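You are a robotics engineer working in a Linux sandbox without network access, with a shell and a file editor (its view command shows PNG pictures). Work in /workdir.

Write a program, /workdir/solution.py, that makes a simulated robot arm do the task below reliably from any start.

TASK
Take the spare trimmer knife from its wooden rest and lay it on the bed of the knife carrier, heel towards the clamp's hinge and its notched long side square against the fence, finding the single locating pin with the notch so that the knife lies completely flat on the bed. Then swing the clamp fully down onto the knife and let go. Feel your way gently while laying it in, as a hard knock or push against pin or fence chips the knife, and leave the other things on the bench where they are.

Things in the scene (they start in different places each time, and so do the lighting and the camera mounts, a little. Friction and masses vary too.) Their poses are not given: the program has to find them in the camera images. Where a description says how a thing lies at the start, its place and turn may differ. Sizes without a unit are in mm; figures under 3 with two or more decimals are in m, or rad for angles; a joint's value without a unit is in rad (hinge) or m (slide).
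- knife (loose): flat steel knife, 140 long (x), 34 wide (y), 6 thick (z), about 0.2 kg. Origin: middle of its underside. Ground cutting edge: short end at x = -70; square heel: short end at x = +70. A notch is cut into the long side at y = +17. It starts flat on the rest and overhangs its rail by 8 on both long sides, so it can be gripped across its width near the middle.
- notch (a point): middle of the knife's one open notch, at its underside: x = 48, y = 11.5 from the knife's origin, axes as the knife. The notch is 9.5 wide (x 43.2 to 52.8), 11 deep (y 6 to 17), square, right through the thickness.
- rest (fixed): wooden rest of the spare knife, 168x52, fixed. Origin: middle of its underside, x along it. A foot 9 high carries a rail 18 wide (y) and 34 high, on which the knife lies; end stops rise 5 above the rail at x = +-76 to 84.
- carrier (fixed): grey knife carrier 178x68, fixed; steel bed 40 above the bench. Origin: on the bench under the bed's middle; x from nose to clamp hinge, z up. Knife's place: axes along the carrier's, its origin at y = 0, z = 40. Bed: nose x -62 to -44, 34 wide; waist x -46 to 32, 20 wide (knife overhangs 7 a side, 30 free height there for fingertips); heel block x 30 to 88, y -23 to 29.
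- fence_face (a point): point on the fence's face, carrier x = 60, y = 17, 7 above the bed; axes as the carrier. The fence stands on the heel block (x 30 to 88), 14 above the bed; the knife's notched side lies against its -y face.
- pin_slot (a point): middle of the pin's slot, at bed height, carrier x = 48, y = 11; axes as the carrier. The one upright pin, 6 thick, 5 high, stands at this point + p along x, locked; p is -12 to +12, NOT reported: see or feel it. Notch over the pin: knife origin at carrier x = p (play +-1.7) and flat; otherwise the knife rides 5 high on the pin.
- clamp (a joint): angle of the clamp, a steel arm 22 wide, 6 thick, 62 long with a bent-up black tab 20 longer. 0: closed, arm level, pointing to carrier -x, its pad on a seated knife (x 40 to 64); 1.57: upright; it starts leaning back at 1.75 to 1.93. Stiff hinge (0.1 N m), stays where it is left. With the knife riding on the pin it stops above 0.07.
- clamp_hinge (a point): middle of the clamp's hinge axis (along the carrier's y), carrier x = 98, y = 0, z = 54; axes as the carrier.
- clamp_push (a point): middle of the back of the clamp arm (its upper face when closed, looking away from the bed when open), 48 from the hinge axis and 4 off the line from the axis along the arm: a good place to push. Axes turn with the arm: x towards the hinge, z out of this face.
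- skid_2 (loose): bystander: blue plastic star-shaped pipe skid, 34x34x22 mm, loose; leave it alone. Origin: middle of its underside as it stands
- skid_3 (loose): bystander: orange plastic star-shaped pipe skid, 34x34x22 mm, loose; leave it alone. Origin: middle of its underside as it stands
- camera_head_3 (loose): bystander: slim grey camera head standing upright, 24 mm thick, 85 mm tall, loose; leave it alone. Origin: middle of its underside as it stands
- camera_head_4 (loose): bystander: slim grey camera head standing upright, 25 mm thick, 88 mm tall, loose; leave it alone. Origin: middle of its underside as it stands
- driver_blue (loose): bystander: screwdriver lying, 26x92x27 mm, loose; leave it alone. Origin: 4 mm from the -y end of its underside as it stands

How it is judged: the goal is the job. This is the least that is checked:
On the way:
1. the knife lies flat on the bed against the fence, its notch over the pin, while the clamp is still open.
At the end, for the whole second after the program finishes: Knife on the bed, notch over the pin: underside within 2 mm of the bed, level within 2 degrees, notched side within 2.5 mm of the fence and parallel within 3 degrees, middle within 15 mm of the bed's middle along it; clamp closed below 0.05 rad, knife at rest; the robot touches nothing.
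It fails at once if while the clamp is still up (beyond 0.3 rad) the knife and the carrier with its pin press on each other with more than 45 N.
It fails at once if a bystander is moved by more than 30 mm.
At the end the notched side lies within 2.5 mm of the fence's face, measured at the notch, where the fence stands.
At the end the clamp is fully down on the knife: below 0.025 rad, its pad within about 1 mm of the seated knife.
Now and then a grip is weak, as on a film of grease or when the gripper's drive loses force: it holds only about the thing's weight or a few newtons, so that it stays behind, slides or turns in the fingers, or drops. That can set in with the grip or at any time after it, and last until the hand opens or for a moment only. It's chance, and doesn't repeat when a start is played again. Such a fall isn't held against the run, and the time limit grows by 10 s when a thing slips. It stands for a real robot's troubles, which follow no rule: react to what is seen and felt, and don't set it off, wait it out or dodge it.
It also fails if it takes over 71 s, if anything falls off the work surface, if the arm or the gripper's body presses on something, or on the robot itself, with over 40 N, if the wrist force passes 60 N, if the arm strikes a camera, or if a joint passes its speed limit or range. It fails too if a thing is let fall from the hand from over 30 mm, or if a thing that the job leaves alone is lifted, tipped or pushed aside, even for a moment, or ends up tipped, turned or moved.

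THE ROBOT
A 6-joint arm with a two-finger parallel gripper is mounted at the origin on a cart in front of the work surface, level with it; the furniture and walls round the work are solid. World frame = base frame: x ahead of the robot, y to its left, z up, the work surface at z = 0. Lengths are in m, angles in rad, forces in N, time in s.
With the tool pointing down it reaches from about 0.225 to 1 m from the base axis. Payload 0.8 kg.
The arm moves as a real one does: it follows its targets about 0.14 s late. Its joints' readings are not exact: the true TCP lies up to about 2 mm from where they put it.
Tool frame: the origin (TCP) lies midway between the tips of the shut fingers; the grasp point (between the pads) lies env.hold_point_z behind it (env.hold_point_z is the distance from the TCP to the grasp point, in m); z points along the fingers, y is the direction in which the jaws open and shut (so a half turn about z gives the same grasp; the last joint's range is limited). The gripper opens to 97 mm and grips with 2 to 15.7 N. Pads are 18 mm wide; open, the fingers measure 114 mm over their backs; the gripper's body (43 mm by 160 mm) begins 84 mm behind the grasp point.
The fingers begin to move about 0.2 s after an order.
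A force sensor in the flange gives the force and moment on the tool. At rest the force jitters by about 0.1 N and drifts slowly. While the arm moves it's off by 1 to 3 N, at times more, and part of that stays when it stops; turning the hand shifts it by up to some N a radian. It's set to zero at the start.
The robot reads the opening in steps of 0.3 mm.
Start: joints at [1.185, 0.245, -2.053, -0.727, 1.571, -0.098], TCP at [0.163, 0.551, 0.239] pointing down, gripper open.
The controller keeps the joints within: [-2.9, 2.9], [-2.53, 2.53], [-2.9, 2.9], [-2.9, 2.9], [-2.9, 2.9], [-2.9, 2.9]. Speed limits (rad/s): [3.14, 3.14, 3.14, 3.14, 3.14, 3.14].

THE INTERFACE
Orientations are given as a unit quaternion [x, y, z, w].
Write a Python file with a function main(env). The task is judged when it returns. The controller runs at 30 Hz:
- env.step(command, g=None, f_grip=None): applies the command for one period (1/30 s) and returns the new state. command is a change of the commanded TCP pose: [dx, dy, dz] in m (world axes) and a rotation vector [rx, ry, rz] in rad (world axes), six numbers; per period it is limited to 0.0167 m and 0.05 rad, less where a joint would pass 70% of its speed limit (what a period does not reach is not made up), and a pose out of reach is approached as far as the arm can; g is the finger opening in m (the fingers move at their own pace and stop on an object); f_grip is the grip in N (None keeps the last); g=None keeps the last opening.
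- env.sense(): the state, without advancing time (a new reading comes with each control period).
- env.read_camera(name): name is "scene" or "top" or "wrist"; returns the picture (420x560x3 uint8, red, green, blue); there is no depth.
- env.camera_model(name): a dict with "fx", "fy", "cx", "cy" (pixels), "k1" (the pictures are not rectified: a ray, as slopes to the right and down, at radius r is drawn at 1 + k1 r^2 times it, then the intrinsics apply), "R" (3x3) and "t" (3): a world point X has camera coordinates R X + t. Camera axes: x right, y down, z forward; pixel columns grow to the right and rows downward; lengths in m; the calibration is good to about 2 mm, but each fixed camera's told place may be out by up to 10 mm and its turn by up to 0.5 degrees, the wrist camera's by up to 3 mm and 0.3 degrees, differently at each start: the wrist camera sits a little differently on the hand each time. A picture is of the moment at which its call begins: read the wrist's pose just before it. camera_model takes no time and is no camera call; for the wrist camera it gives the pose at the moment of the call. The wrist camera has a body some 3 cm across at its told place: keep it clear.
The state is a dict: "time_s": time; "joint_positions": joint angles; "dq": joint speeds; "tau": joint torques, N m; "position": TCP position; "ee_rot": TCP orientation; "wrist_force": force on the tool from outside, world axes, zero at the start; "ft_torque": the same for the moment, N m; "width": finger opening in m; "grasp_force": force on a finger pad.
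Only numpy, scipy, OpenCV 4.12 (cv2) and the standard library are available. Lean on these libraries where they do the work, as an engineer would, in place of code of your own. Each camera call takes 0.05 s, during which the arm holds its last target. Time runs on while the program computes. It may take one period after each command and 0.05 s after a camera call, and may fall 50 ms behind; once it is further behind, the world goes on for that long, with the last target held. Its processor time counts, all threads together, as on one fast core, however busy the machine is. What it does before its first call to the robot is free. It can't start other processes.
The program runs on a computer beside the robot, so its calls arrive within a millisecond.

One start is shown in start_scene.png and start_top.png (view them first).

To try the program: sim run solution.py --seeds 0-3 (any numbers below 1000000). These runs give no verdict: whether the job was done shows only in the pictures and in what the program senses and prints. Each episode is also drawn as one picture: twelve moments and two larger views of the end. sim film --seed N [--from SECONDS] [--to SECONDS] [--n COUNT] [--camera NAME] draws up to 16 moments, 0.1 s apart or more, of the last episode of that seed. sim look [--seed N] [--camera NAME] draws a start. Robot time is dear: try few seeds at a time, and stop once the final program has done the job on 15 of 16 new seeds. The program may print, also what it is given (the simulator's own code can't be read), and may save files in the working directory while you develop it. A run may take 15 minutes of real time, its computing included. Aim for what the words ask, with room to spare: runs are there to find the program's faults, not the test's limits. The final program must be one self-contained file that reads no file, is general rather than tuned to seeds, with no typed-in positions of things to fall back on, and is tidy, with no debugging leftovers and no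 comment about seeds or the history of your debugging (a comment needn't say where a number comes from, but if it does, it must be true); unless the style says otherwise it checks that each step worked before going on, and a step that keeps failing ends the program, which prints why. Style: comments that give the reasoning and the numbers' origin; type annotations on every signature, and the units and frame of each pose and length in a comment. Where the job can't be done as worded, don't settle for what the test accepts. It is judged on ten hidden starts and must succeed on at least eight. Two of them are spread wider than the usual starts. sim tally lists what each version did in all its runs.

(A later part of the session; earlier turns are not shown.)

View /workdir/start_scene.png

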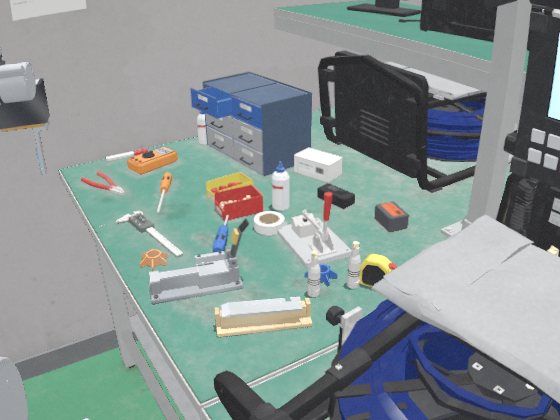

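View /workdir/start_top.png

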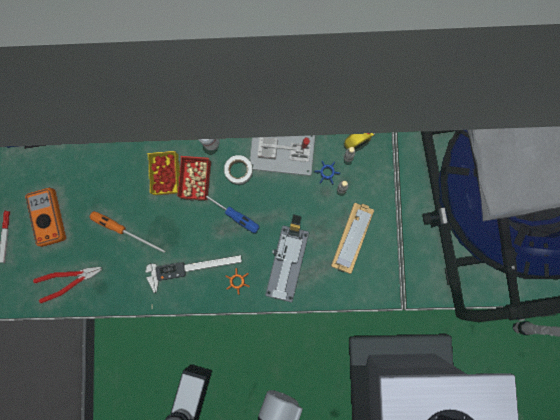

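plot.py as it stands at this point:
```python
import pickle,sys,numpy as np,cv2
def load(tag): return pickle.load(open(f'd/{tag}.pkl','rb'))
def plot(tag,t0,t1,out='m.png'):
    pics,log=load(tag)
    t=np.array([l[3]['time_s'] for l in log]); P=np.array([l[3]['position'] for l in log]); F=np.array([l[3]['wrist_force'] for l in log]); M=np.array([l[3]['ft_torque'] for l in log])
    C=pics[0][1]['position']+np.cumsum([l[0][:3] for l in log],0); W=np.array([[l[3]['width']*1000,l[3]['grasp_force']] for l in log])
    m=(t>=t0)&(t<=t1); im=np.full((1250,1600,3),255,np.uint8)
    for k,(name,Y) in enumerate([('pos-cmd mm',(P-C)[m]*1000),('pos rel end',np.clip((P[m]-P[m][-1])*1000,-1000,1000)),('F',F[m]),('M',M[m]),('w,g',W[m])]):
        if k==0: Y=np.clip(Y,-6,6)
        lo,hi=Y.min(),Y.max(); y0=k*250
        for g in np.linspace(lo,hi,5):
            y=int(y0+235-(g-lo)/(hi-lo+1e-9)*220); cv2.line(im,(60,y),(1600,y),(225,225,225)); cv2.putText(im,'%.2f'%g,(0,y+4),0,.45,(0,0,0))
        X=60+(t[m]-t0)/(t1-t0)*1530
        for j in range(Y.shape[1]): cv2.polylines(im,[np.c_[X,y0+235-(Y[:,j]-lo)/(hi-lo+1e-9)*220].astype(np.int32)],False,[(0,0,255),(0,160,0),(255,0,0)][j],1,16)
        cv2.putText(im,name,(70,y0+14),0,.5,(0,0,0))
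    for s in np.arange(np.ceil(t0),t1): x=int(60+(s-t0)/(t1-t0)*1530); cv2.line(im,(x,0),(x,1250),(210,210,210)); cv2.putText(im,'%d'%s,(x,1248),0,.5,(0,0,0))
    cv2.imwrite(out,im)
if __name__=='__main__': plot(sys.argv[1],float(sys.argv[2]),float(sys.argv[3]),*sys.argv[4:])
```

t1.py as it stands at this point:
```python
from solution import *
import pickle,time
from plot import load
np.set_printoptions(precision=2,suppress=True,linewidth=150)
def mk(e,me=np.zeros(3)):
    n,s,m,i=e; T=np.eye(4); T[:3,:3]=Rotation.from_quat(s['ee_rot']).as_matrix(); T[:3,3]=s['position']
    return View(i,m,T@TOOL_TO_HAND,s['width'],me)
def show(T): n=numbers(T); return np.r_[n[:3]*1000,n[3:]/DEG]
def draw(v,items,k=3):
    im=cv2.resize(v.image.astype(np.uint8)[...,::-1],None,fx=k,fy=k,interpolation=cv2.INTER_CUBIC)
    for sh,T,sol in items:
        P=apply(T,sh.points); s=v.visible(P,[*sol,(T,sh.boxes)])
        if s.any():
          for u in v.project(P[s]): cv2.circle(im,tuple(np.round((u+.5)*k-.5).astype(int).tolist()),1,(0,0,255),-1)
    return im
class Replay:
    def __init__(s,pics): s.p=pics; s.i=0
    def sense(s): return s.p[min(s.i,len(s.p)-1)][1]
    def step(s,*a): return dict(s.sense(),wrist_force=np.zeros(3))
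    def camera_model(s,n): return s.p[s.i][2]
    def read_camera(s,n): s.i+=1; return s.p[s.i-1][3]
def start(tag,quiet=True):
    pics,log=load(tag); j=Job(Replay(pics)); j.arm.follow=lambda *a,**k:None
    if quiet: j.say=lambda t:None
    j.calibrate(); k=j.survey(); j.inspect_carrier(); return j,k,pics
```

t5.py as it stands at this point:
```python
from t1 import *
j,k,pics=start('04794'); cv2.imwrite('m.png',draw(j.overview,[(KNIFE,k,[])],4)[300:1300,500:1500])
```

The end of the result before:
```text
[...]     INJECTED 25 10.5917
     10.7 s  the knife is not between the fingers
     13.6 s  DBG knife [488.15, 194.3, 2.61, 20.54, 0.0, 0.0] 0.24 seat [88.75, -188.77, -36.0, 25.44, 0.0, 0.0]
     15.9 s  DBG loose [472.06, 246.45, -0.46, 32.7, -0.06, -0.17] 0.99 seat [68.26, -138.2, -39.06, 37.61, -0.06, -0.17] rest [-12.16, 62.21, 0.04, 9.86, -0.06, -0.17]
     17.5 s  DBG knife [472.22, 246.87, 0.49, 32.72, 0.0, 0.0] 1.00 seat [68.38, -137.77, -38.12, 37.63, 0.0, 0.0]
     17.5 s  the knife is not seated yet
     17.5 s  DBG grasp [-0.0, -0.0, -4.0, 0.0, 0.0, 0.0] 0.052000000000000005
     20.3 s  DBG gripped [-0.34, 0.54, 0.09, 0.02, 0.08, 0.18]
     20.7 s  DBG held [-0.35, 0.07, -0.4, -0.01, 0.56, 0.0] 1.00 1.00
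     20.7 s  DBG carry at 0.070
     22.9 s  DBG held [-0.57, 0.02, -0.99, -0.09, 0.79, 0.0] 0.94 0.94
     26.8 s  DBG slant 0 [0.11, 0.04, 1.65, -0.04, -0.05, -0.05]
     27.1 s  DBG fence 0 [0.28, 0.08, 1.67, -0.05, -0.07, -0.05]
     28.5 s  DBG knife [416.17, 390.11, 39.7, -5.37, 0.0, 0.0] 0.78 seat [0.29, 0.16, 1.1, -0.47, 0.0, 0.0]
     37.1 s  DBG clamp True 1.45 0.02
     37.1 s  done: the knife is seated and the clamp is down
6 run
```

```bash
cd /workdir; python3 plot.py 20249 14.5 17.5 m.png; python3 plot.py 71759 21.5 24 m2.png; cat > t5.py <<'E'
from t1 import *
ims=[]
for tag in ('20249','95723','21687','71759'):
    j,k,pics=start(tag); j.say=print; j.arm.env.i=len(pics)-2; k=j.look_closely(j.seat)
    ims.append(np.hstack([draw(mk(pics[-2],j.arm.mount_error),[(KNIFE,k,[])],4)[250:1500,1000:1450]]))
cv2.imwrite('m3.png',np.hstack(ims))
E
python3 t5.py
```

View /workdir/m.png

View /workdir/m2.png

View /workdir/m3.png

```text
DBG knife [410.1, 175.06, 40.08, -15.71, 0.0, 0.0] 0.72 seat [-1.85, -0.13, 1.27, -0.43, 0.0, 0.0]
DBG knife [477.91, 363.98, 40.24, 12.28, 0.0, 0.0] 0.72 seat [0.69, -0.06, 1.1, -0.48, 0.0, 0.0]
DBG knife [477.8, 369.52, 39.52, -11.43, 0.0, 0.0] 0.80 seat [-0.21, 0.36, 1.04, -0.69, 0.0, 0.0]
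DBG knife [456.88, 209.39, 39.65, -12.34, 0.0, 0.0] 0.88 seat [0.28, -0.04, 0.45, -0.73, 0.0, 0.0]
```

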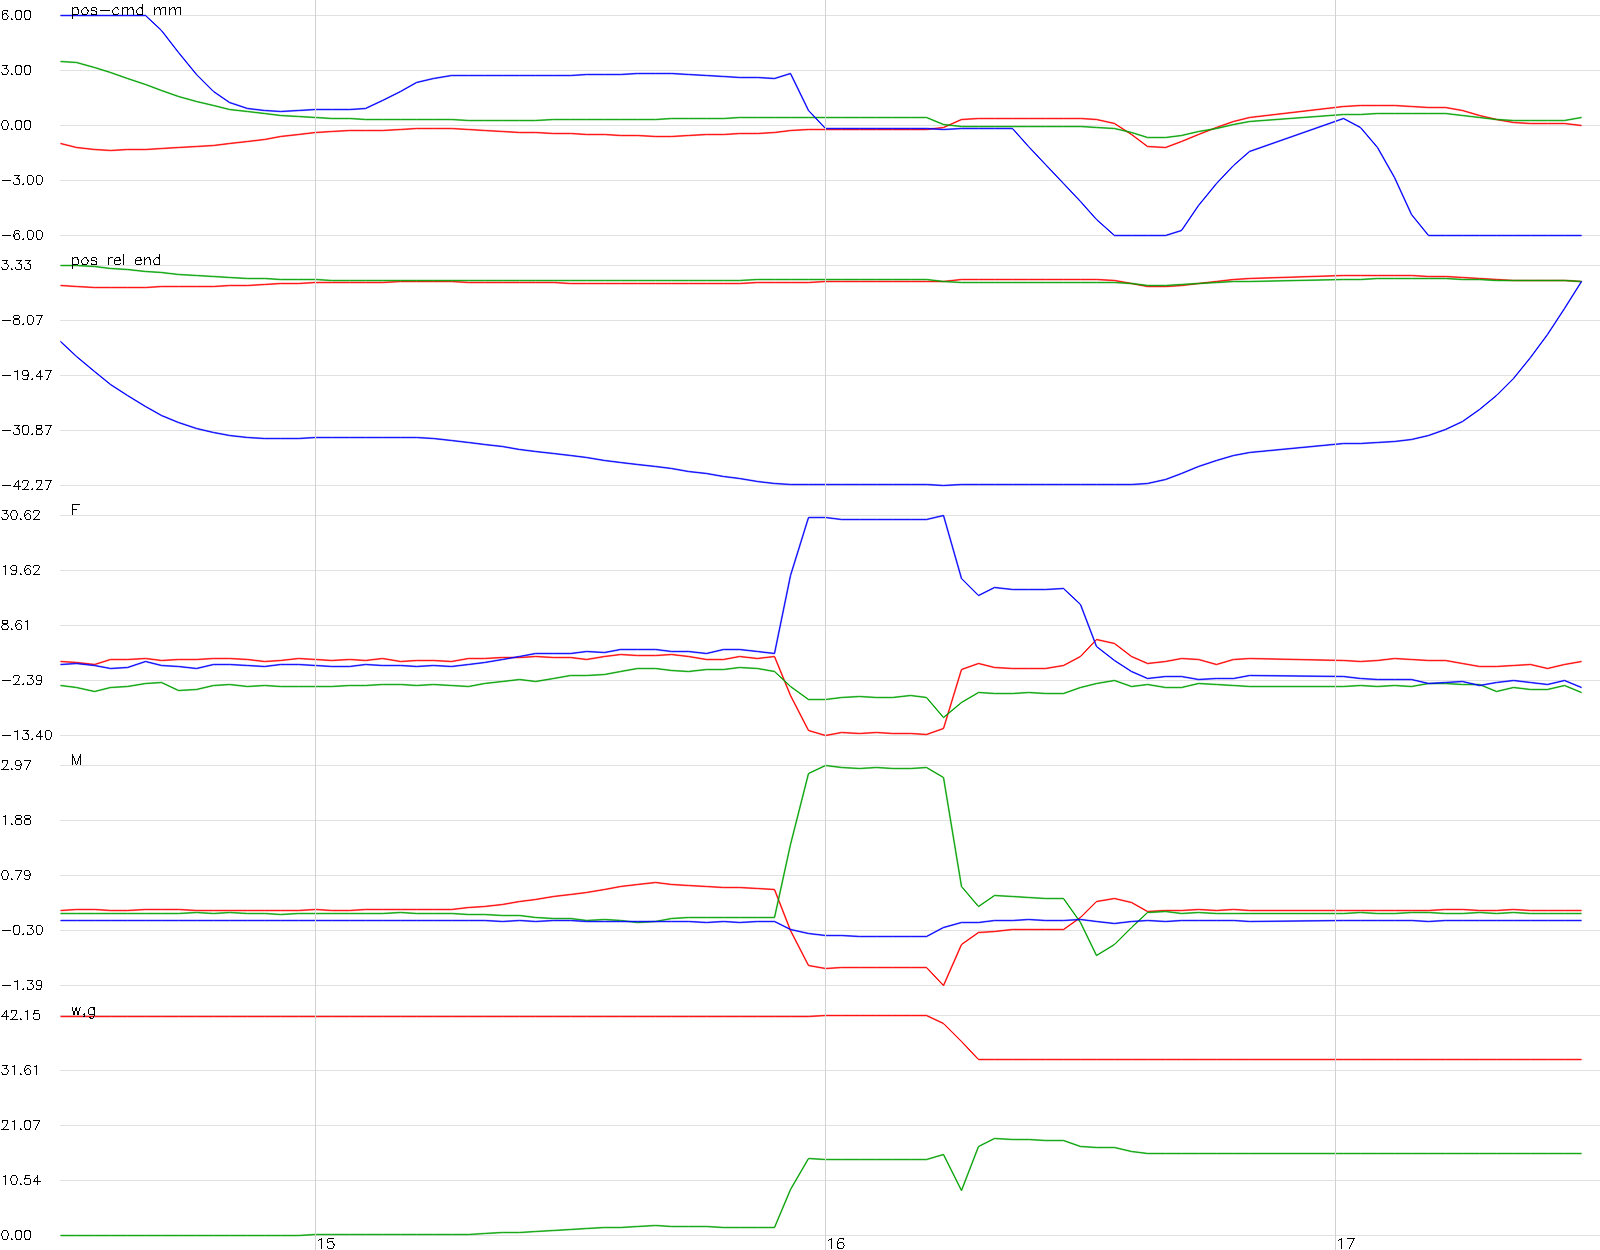

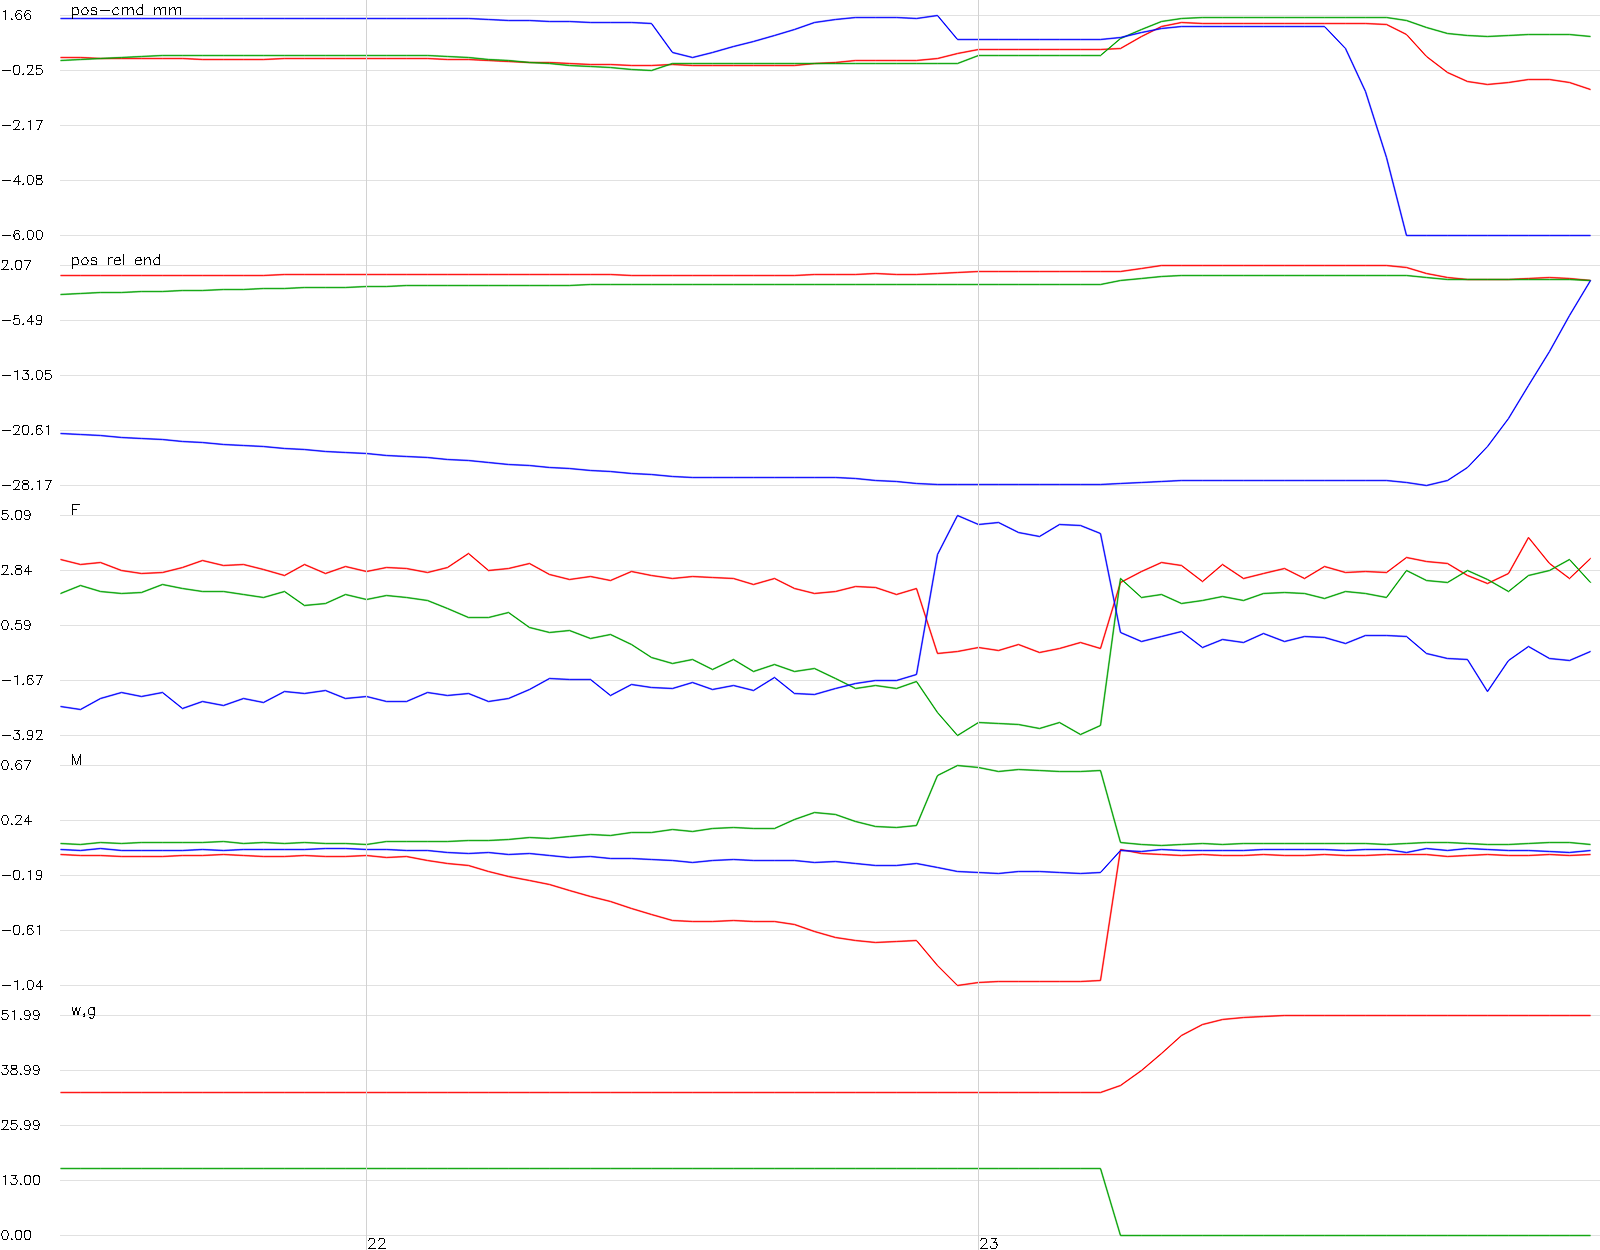

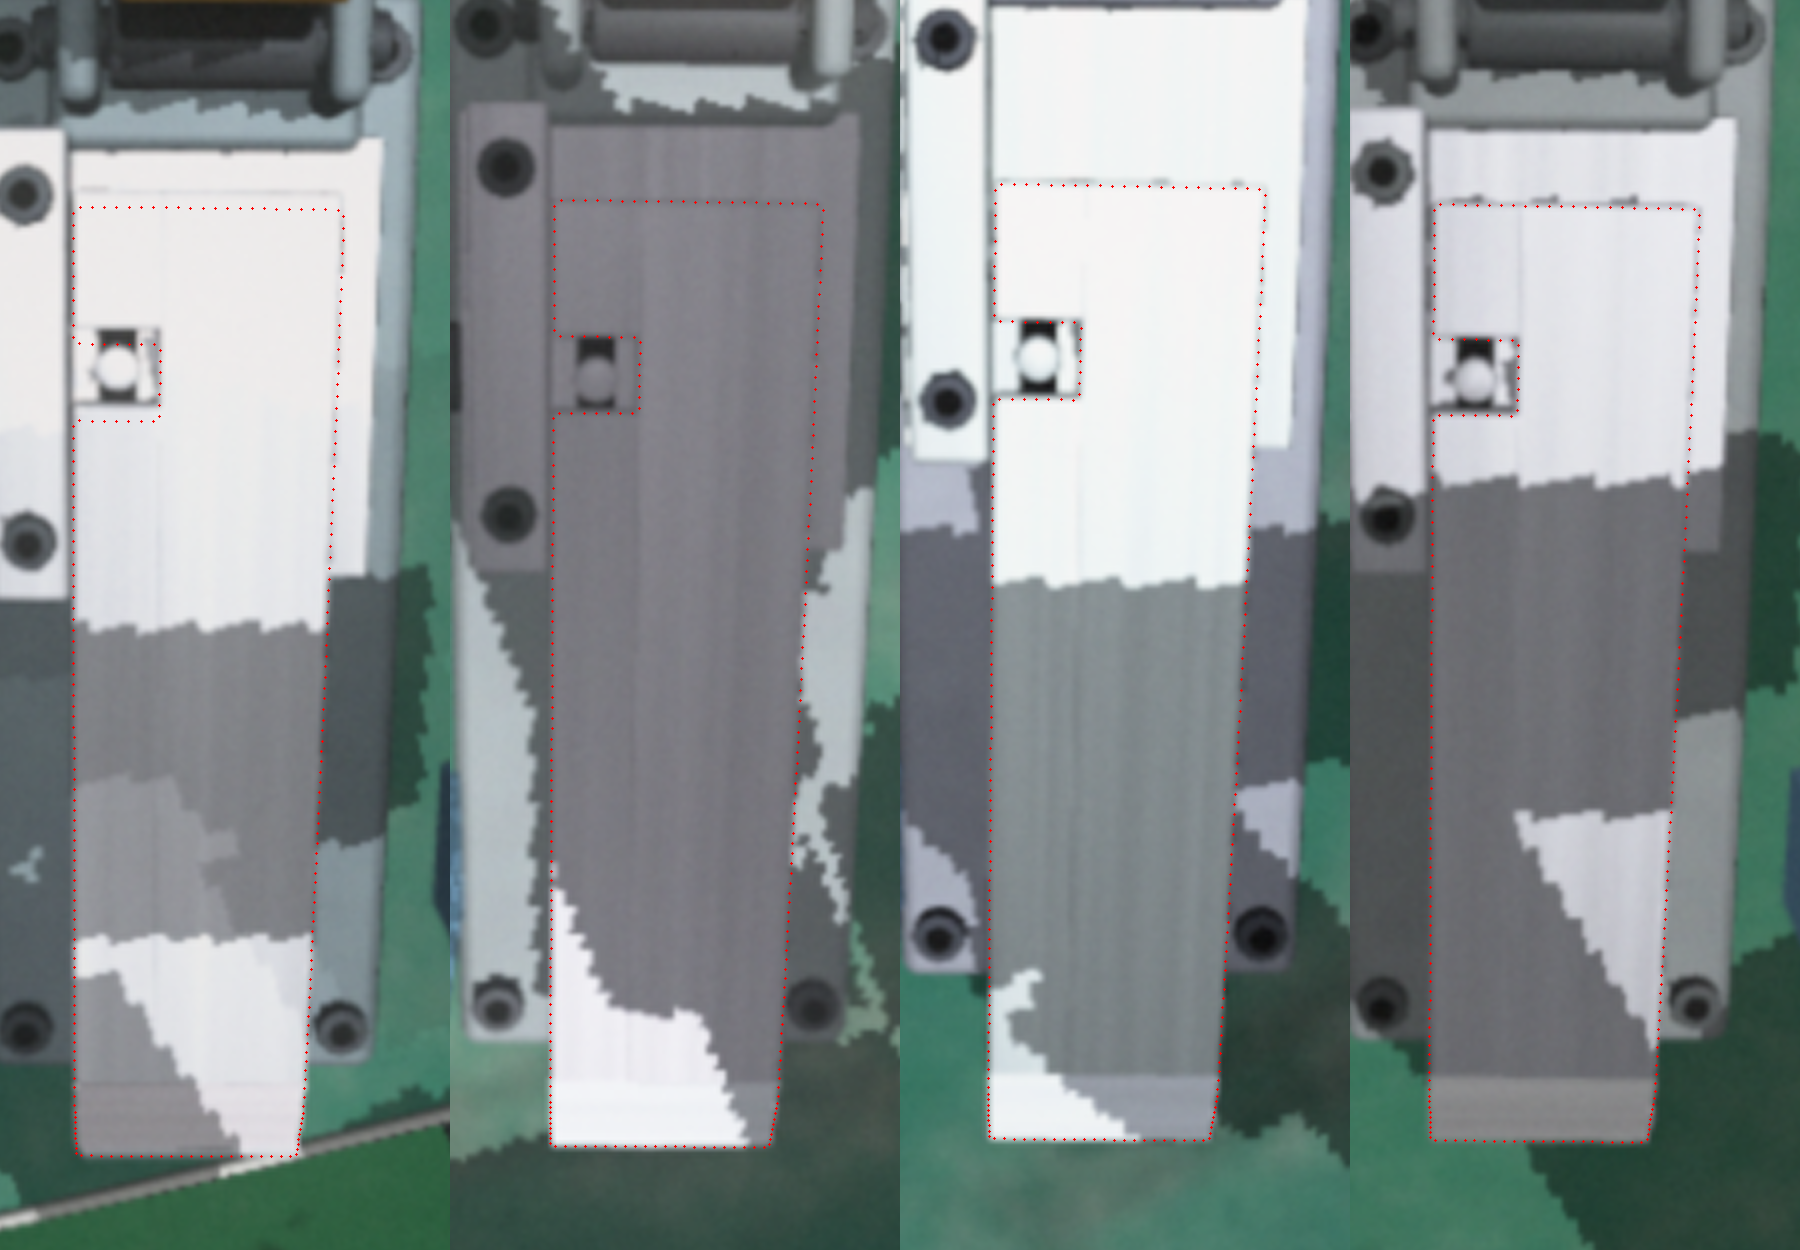

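```bash
cd /workdir; cat > t5.py <<'E'
from t1 import *
from scipy.optimize import least_squares
o=pickle.load(open('d/p0.pkl','rb'))
a,b=mk(o[0]),mk(o[1])
for n,u,v in (('handle',(319.5,149),(343,179)),('bottle',(216,135),(295,150))):
  r=least_squares(lambda X:np.r_[a.project(X)-u,b.project(X)-v],[.7,.3,.1]); print(n,r.x*1000,r.fun)
for i in range(1,27):
    im=cv2.imread(f'pics/look_{i}.png')[...,::-1].astype(np.float32); r,g,b_=cv2.split(np.log(cv2.GaussianBlur(im,(0,0),.7)+4))
    m=(r-g<-.35)&(b_-g>-.28)&(b_-g<0.05); st=(im.mean(2)>150)&(abs(r-g)<.15)&(abs(b_-g)<.15)
    print(i-1,np.array([np.median((r-g)[m]),np.median((b_-g)[m]),np.median((r-g)[st]),np.median((b_-g)[st])]),np.median(im[m][:,1]),end=' | ')
E
python3 t5.py
```

```text
handle [703.68 319.39 155.9 ] [ 0.33 -0.56 -0.56  0.11]
bottle [744.58 556.59 120.45] [-0.2   0.38  0.44 -0.07]
0 [-0.5  -0.15 -0.02  0.01] 103.0 | 1 [-0.51 -0.18 -0.04 -0.04] 109.0 | 2 [-0.5  -0.16 -0.03  0.01] 112.0 | 3 [-0.51 -0.14 -0.03  0.03] 109.0 | 4 [-0.53 -0.16 -0.01 -0.  ] 129.0 | 5 [-0.49 -0.17 -0.01  0.01] 113.0 | 6 [-0.5  -0.13  0.01 -0.  ] 104.0 | 7 [-0.53 -0.15 -0.04 -0.01] 114.0 | 8 [-0.48 -0.18 -0.02  0.01] 114.0 | 9 [-0.49 -0.16  0.   -0.02] 107.0 | 10 [-0.48 -0.15 -0.02  0.02] 111.0 | 11 [-0.48 -0.14 -0.03  0.01] 99.0 | 12 [-0.51 -0.14  0.   -0.02] 113.0 | 13 [-0.5  -0.15 -0.06  0.  ] 108.0 | 14 [-0.47 -0.15 -0.01  0.  ] 108.0 | 15 [-0.47 -0.16 -0.   -0.02] 115.0 | 16 [-0.5  -0.16 -0.03 -0.  ] 113.0 | 17 [-0.47 -0.18 -0.03 -0.01] 102.0 | 18 [-0.48 -0.16 -0.03  0.01] 99.0 | 19 [-0.48 -0.15 -0.02  0.01] 102.0 | 20 [-0.49 -0.15 -0.03 -0.01] 88.0 | 21 [-0.5  -0.14 -0.04 -0.  ] 118.0 | 22 [-0.51 -0.16  0.    0.01] 113.0 | 23 [-0.48 -0.17 -0.    0.01] 99.0 | 24 [-0.52 -0.14  0.01 -0.01] 123.0 | 25 [-0.47 -0.15 -0.03  0.01] 109.0 |
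```

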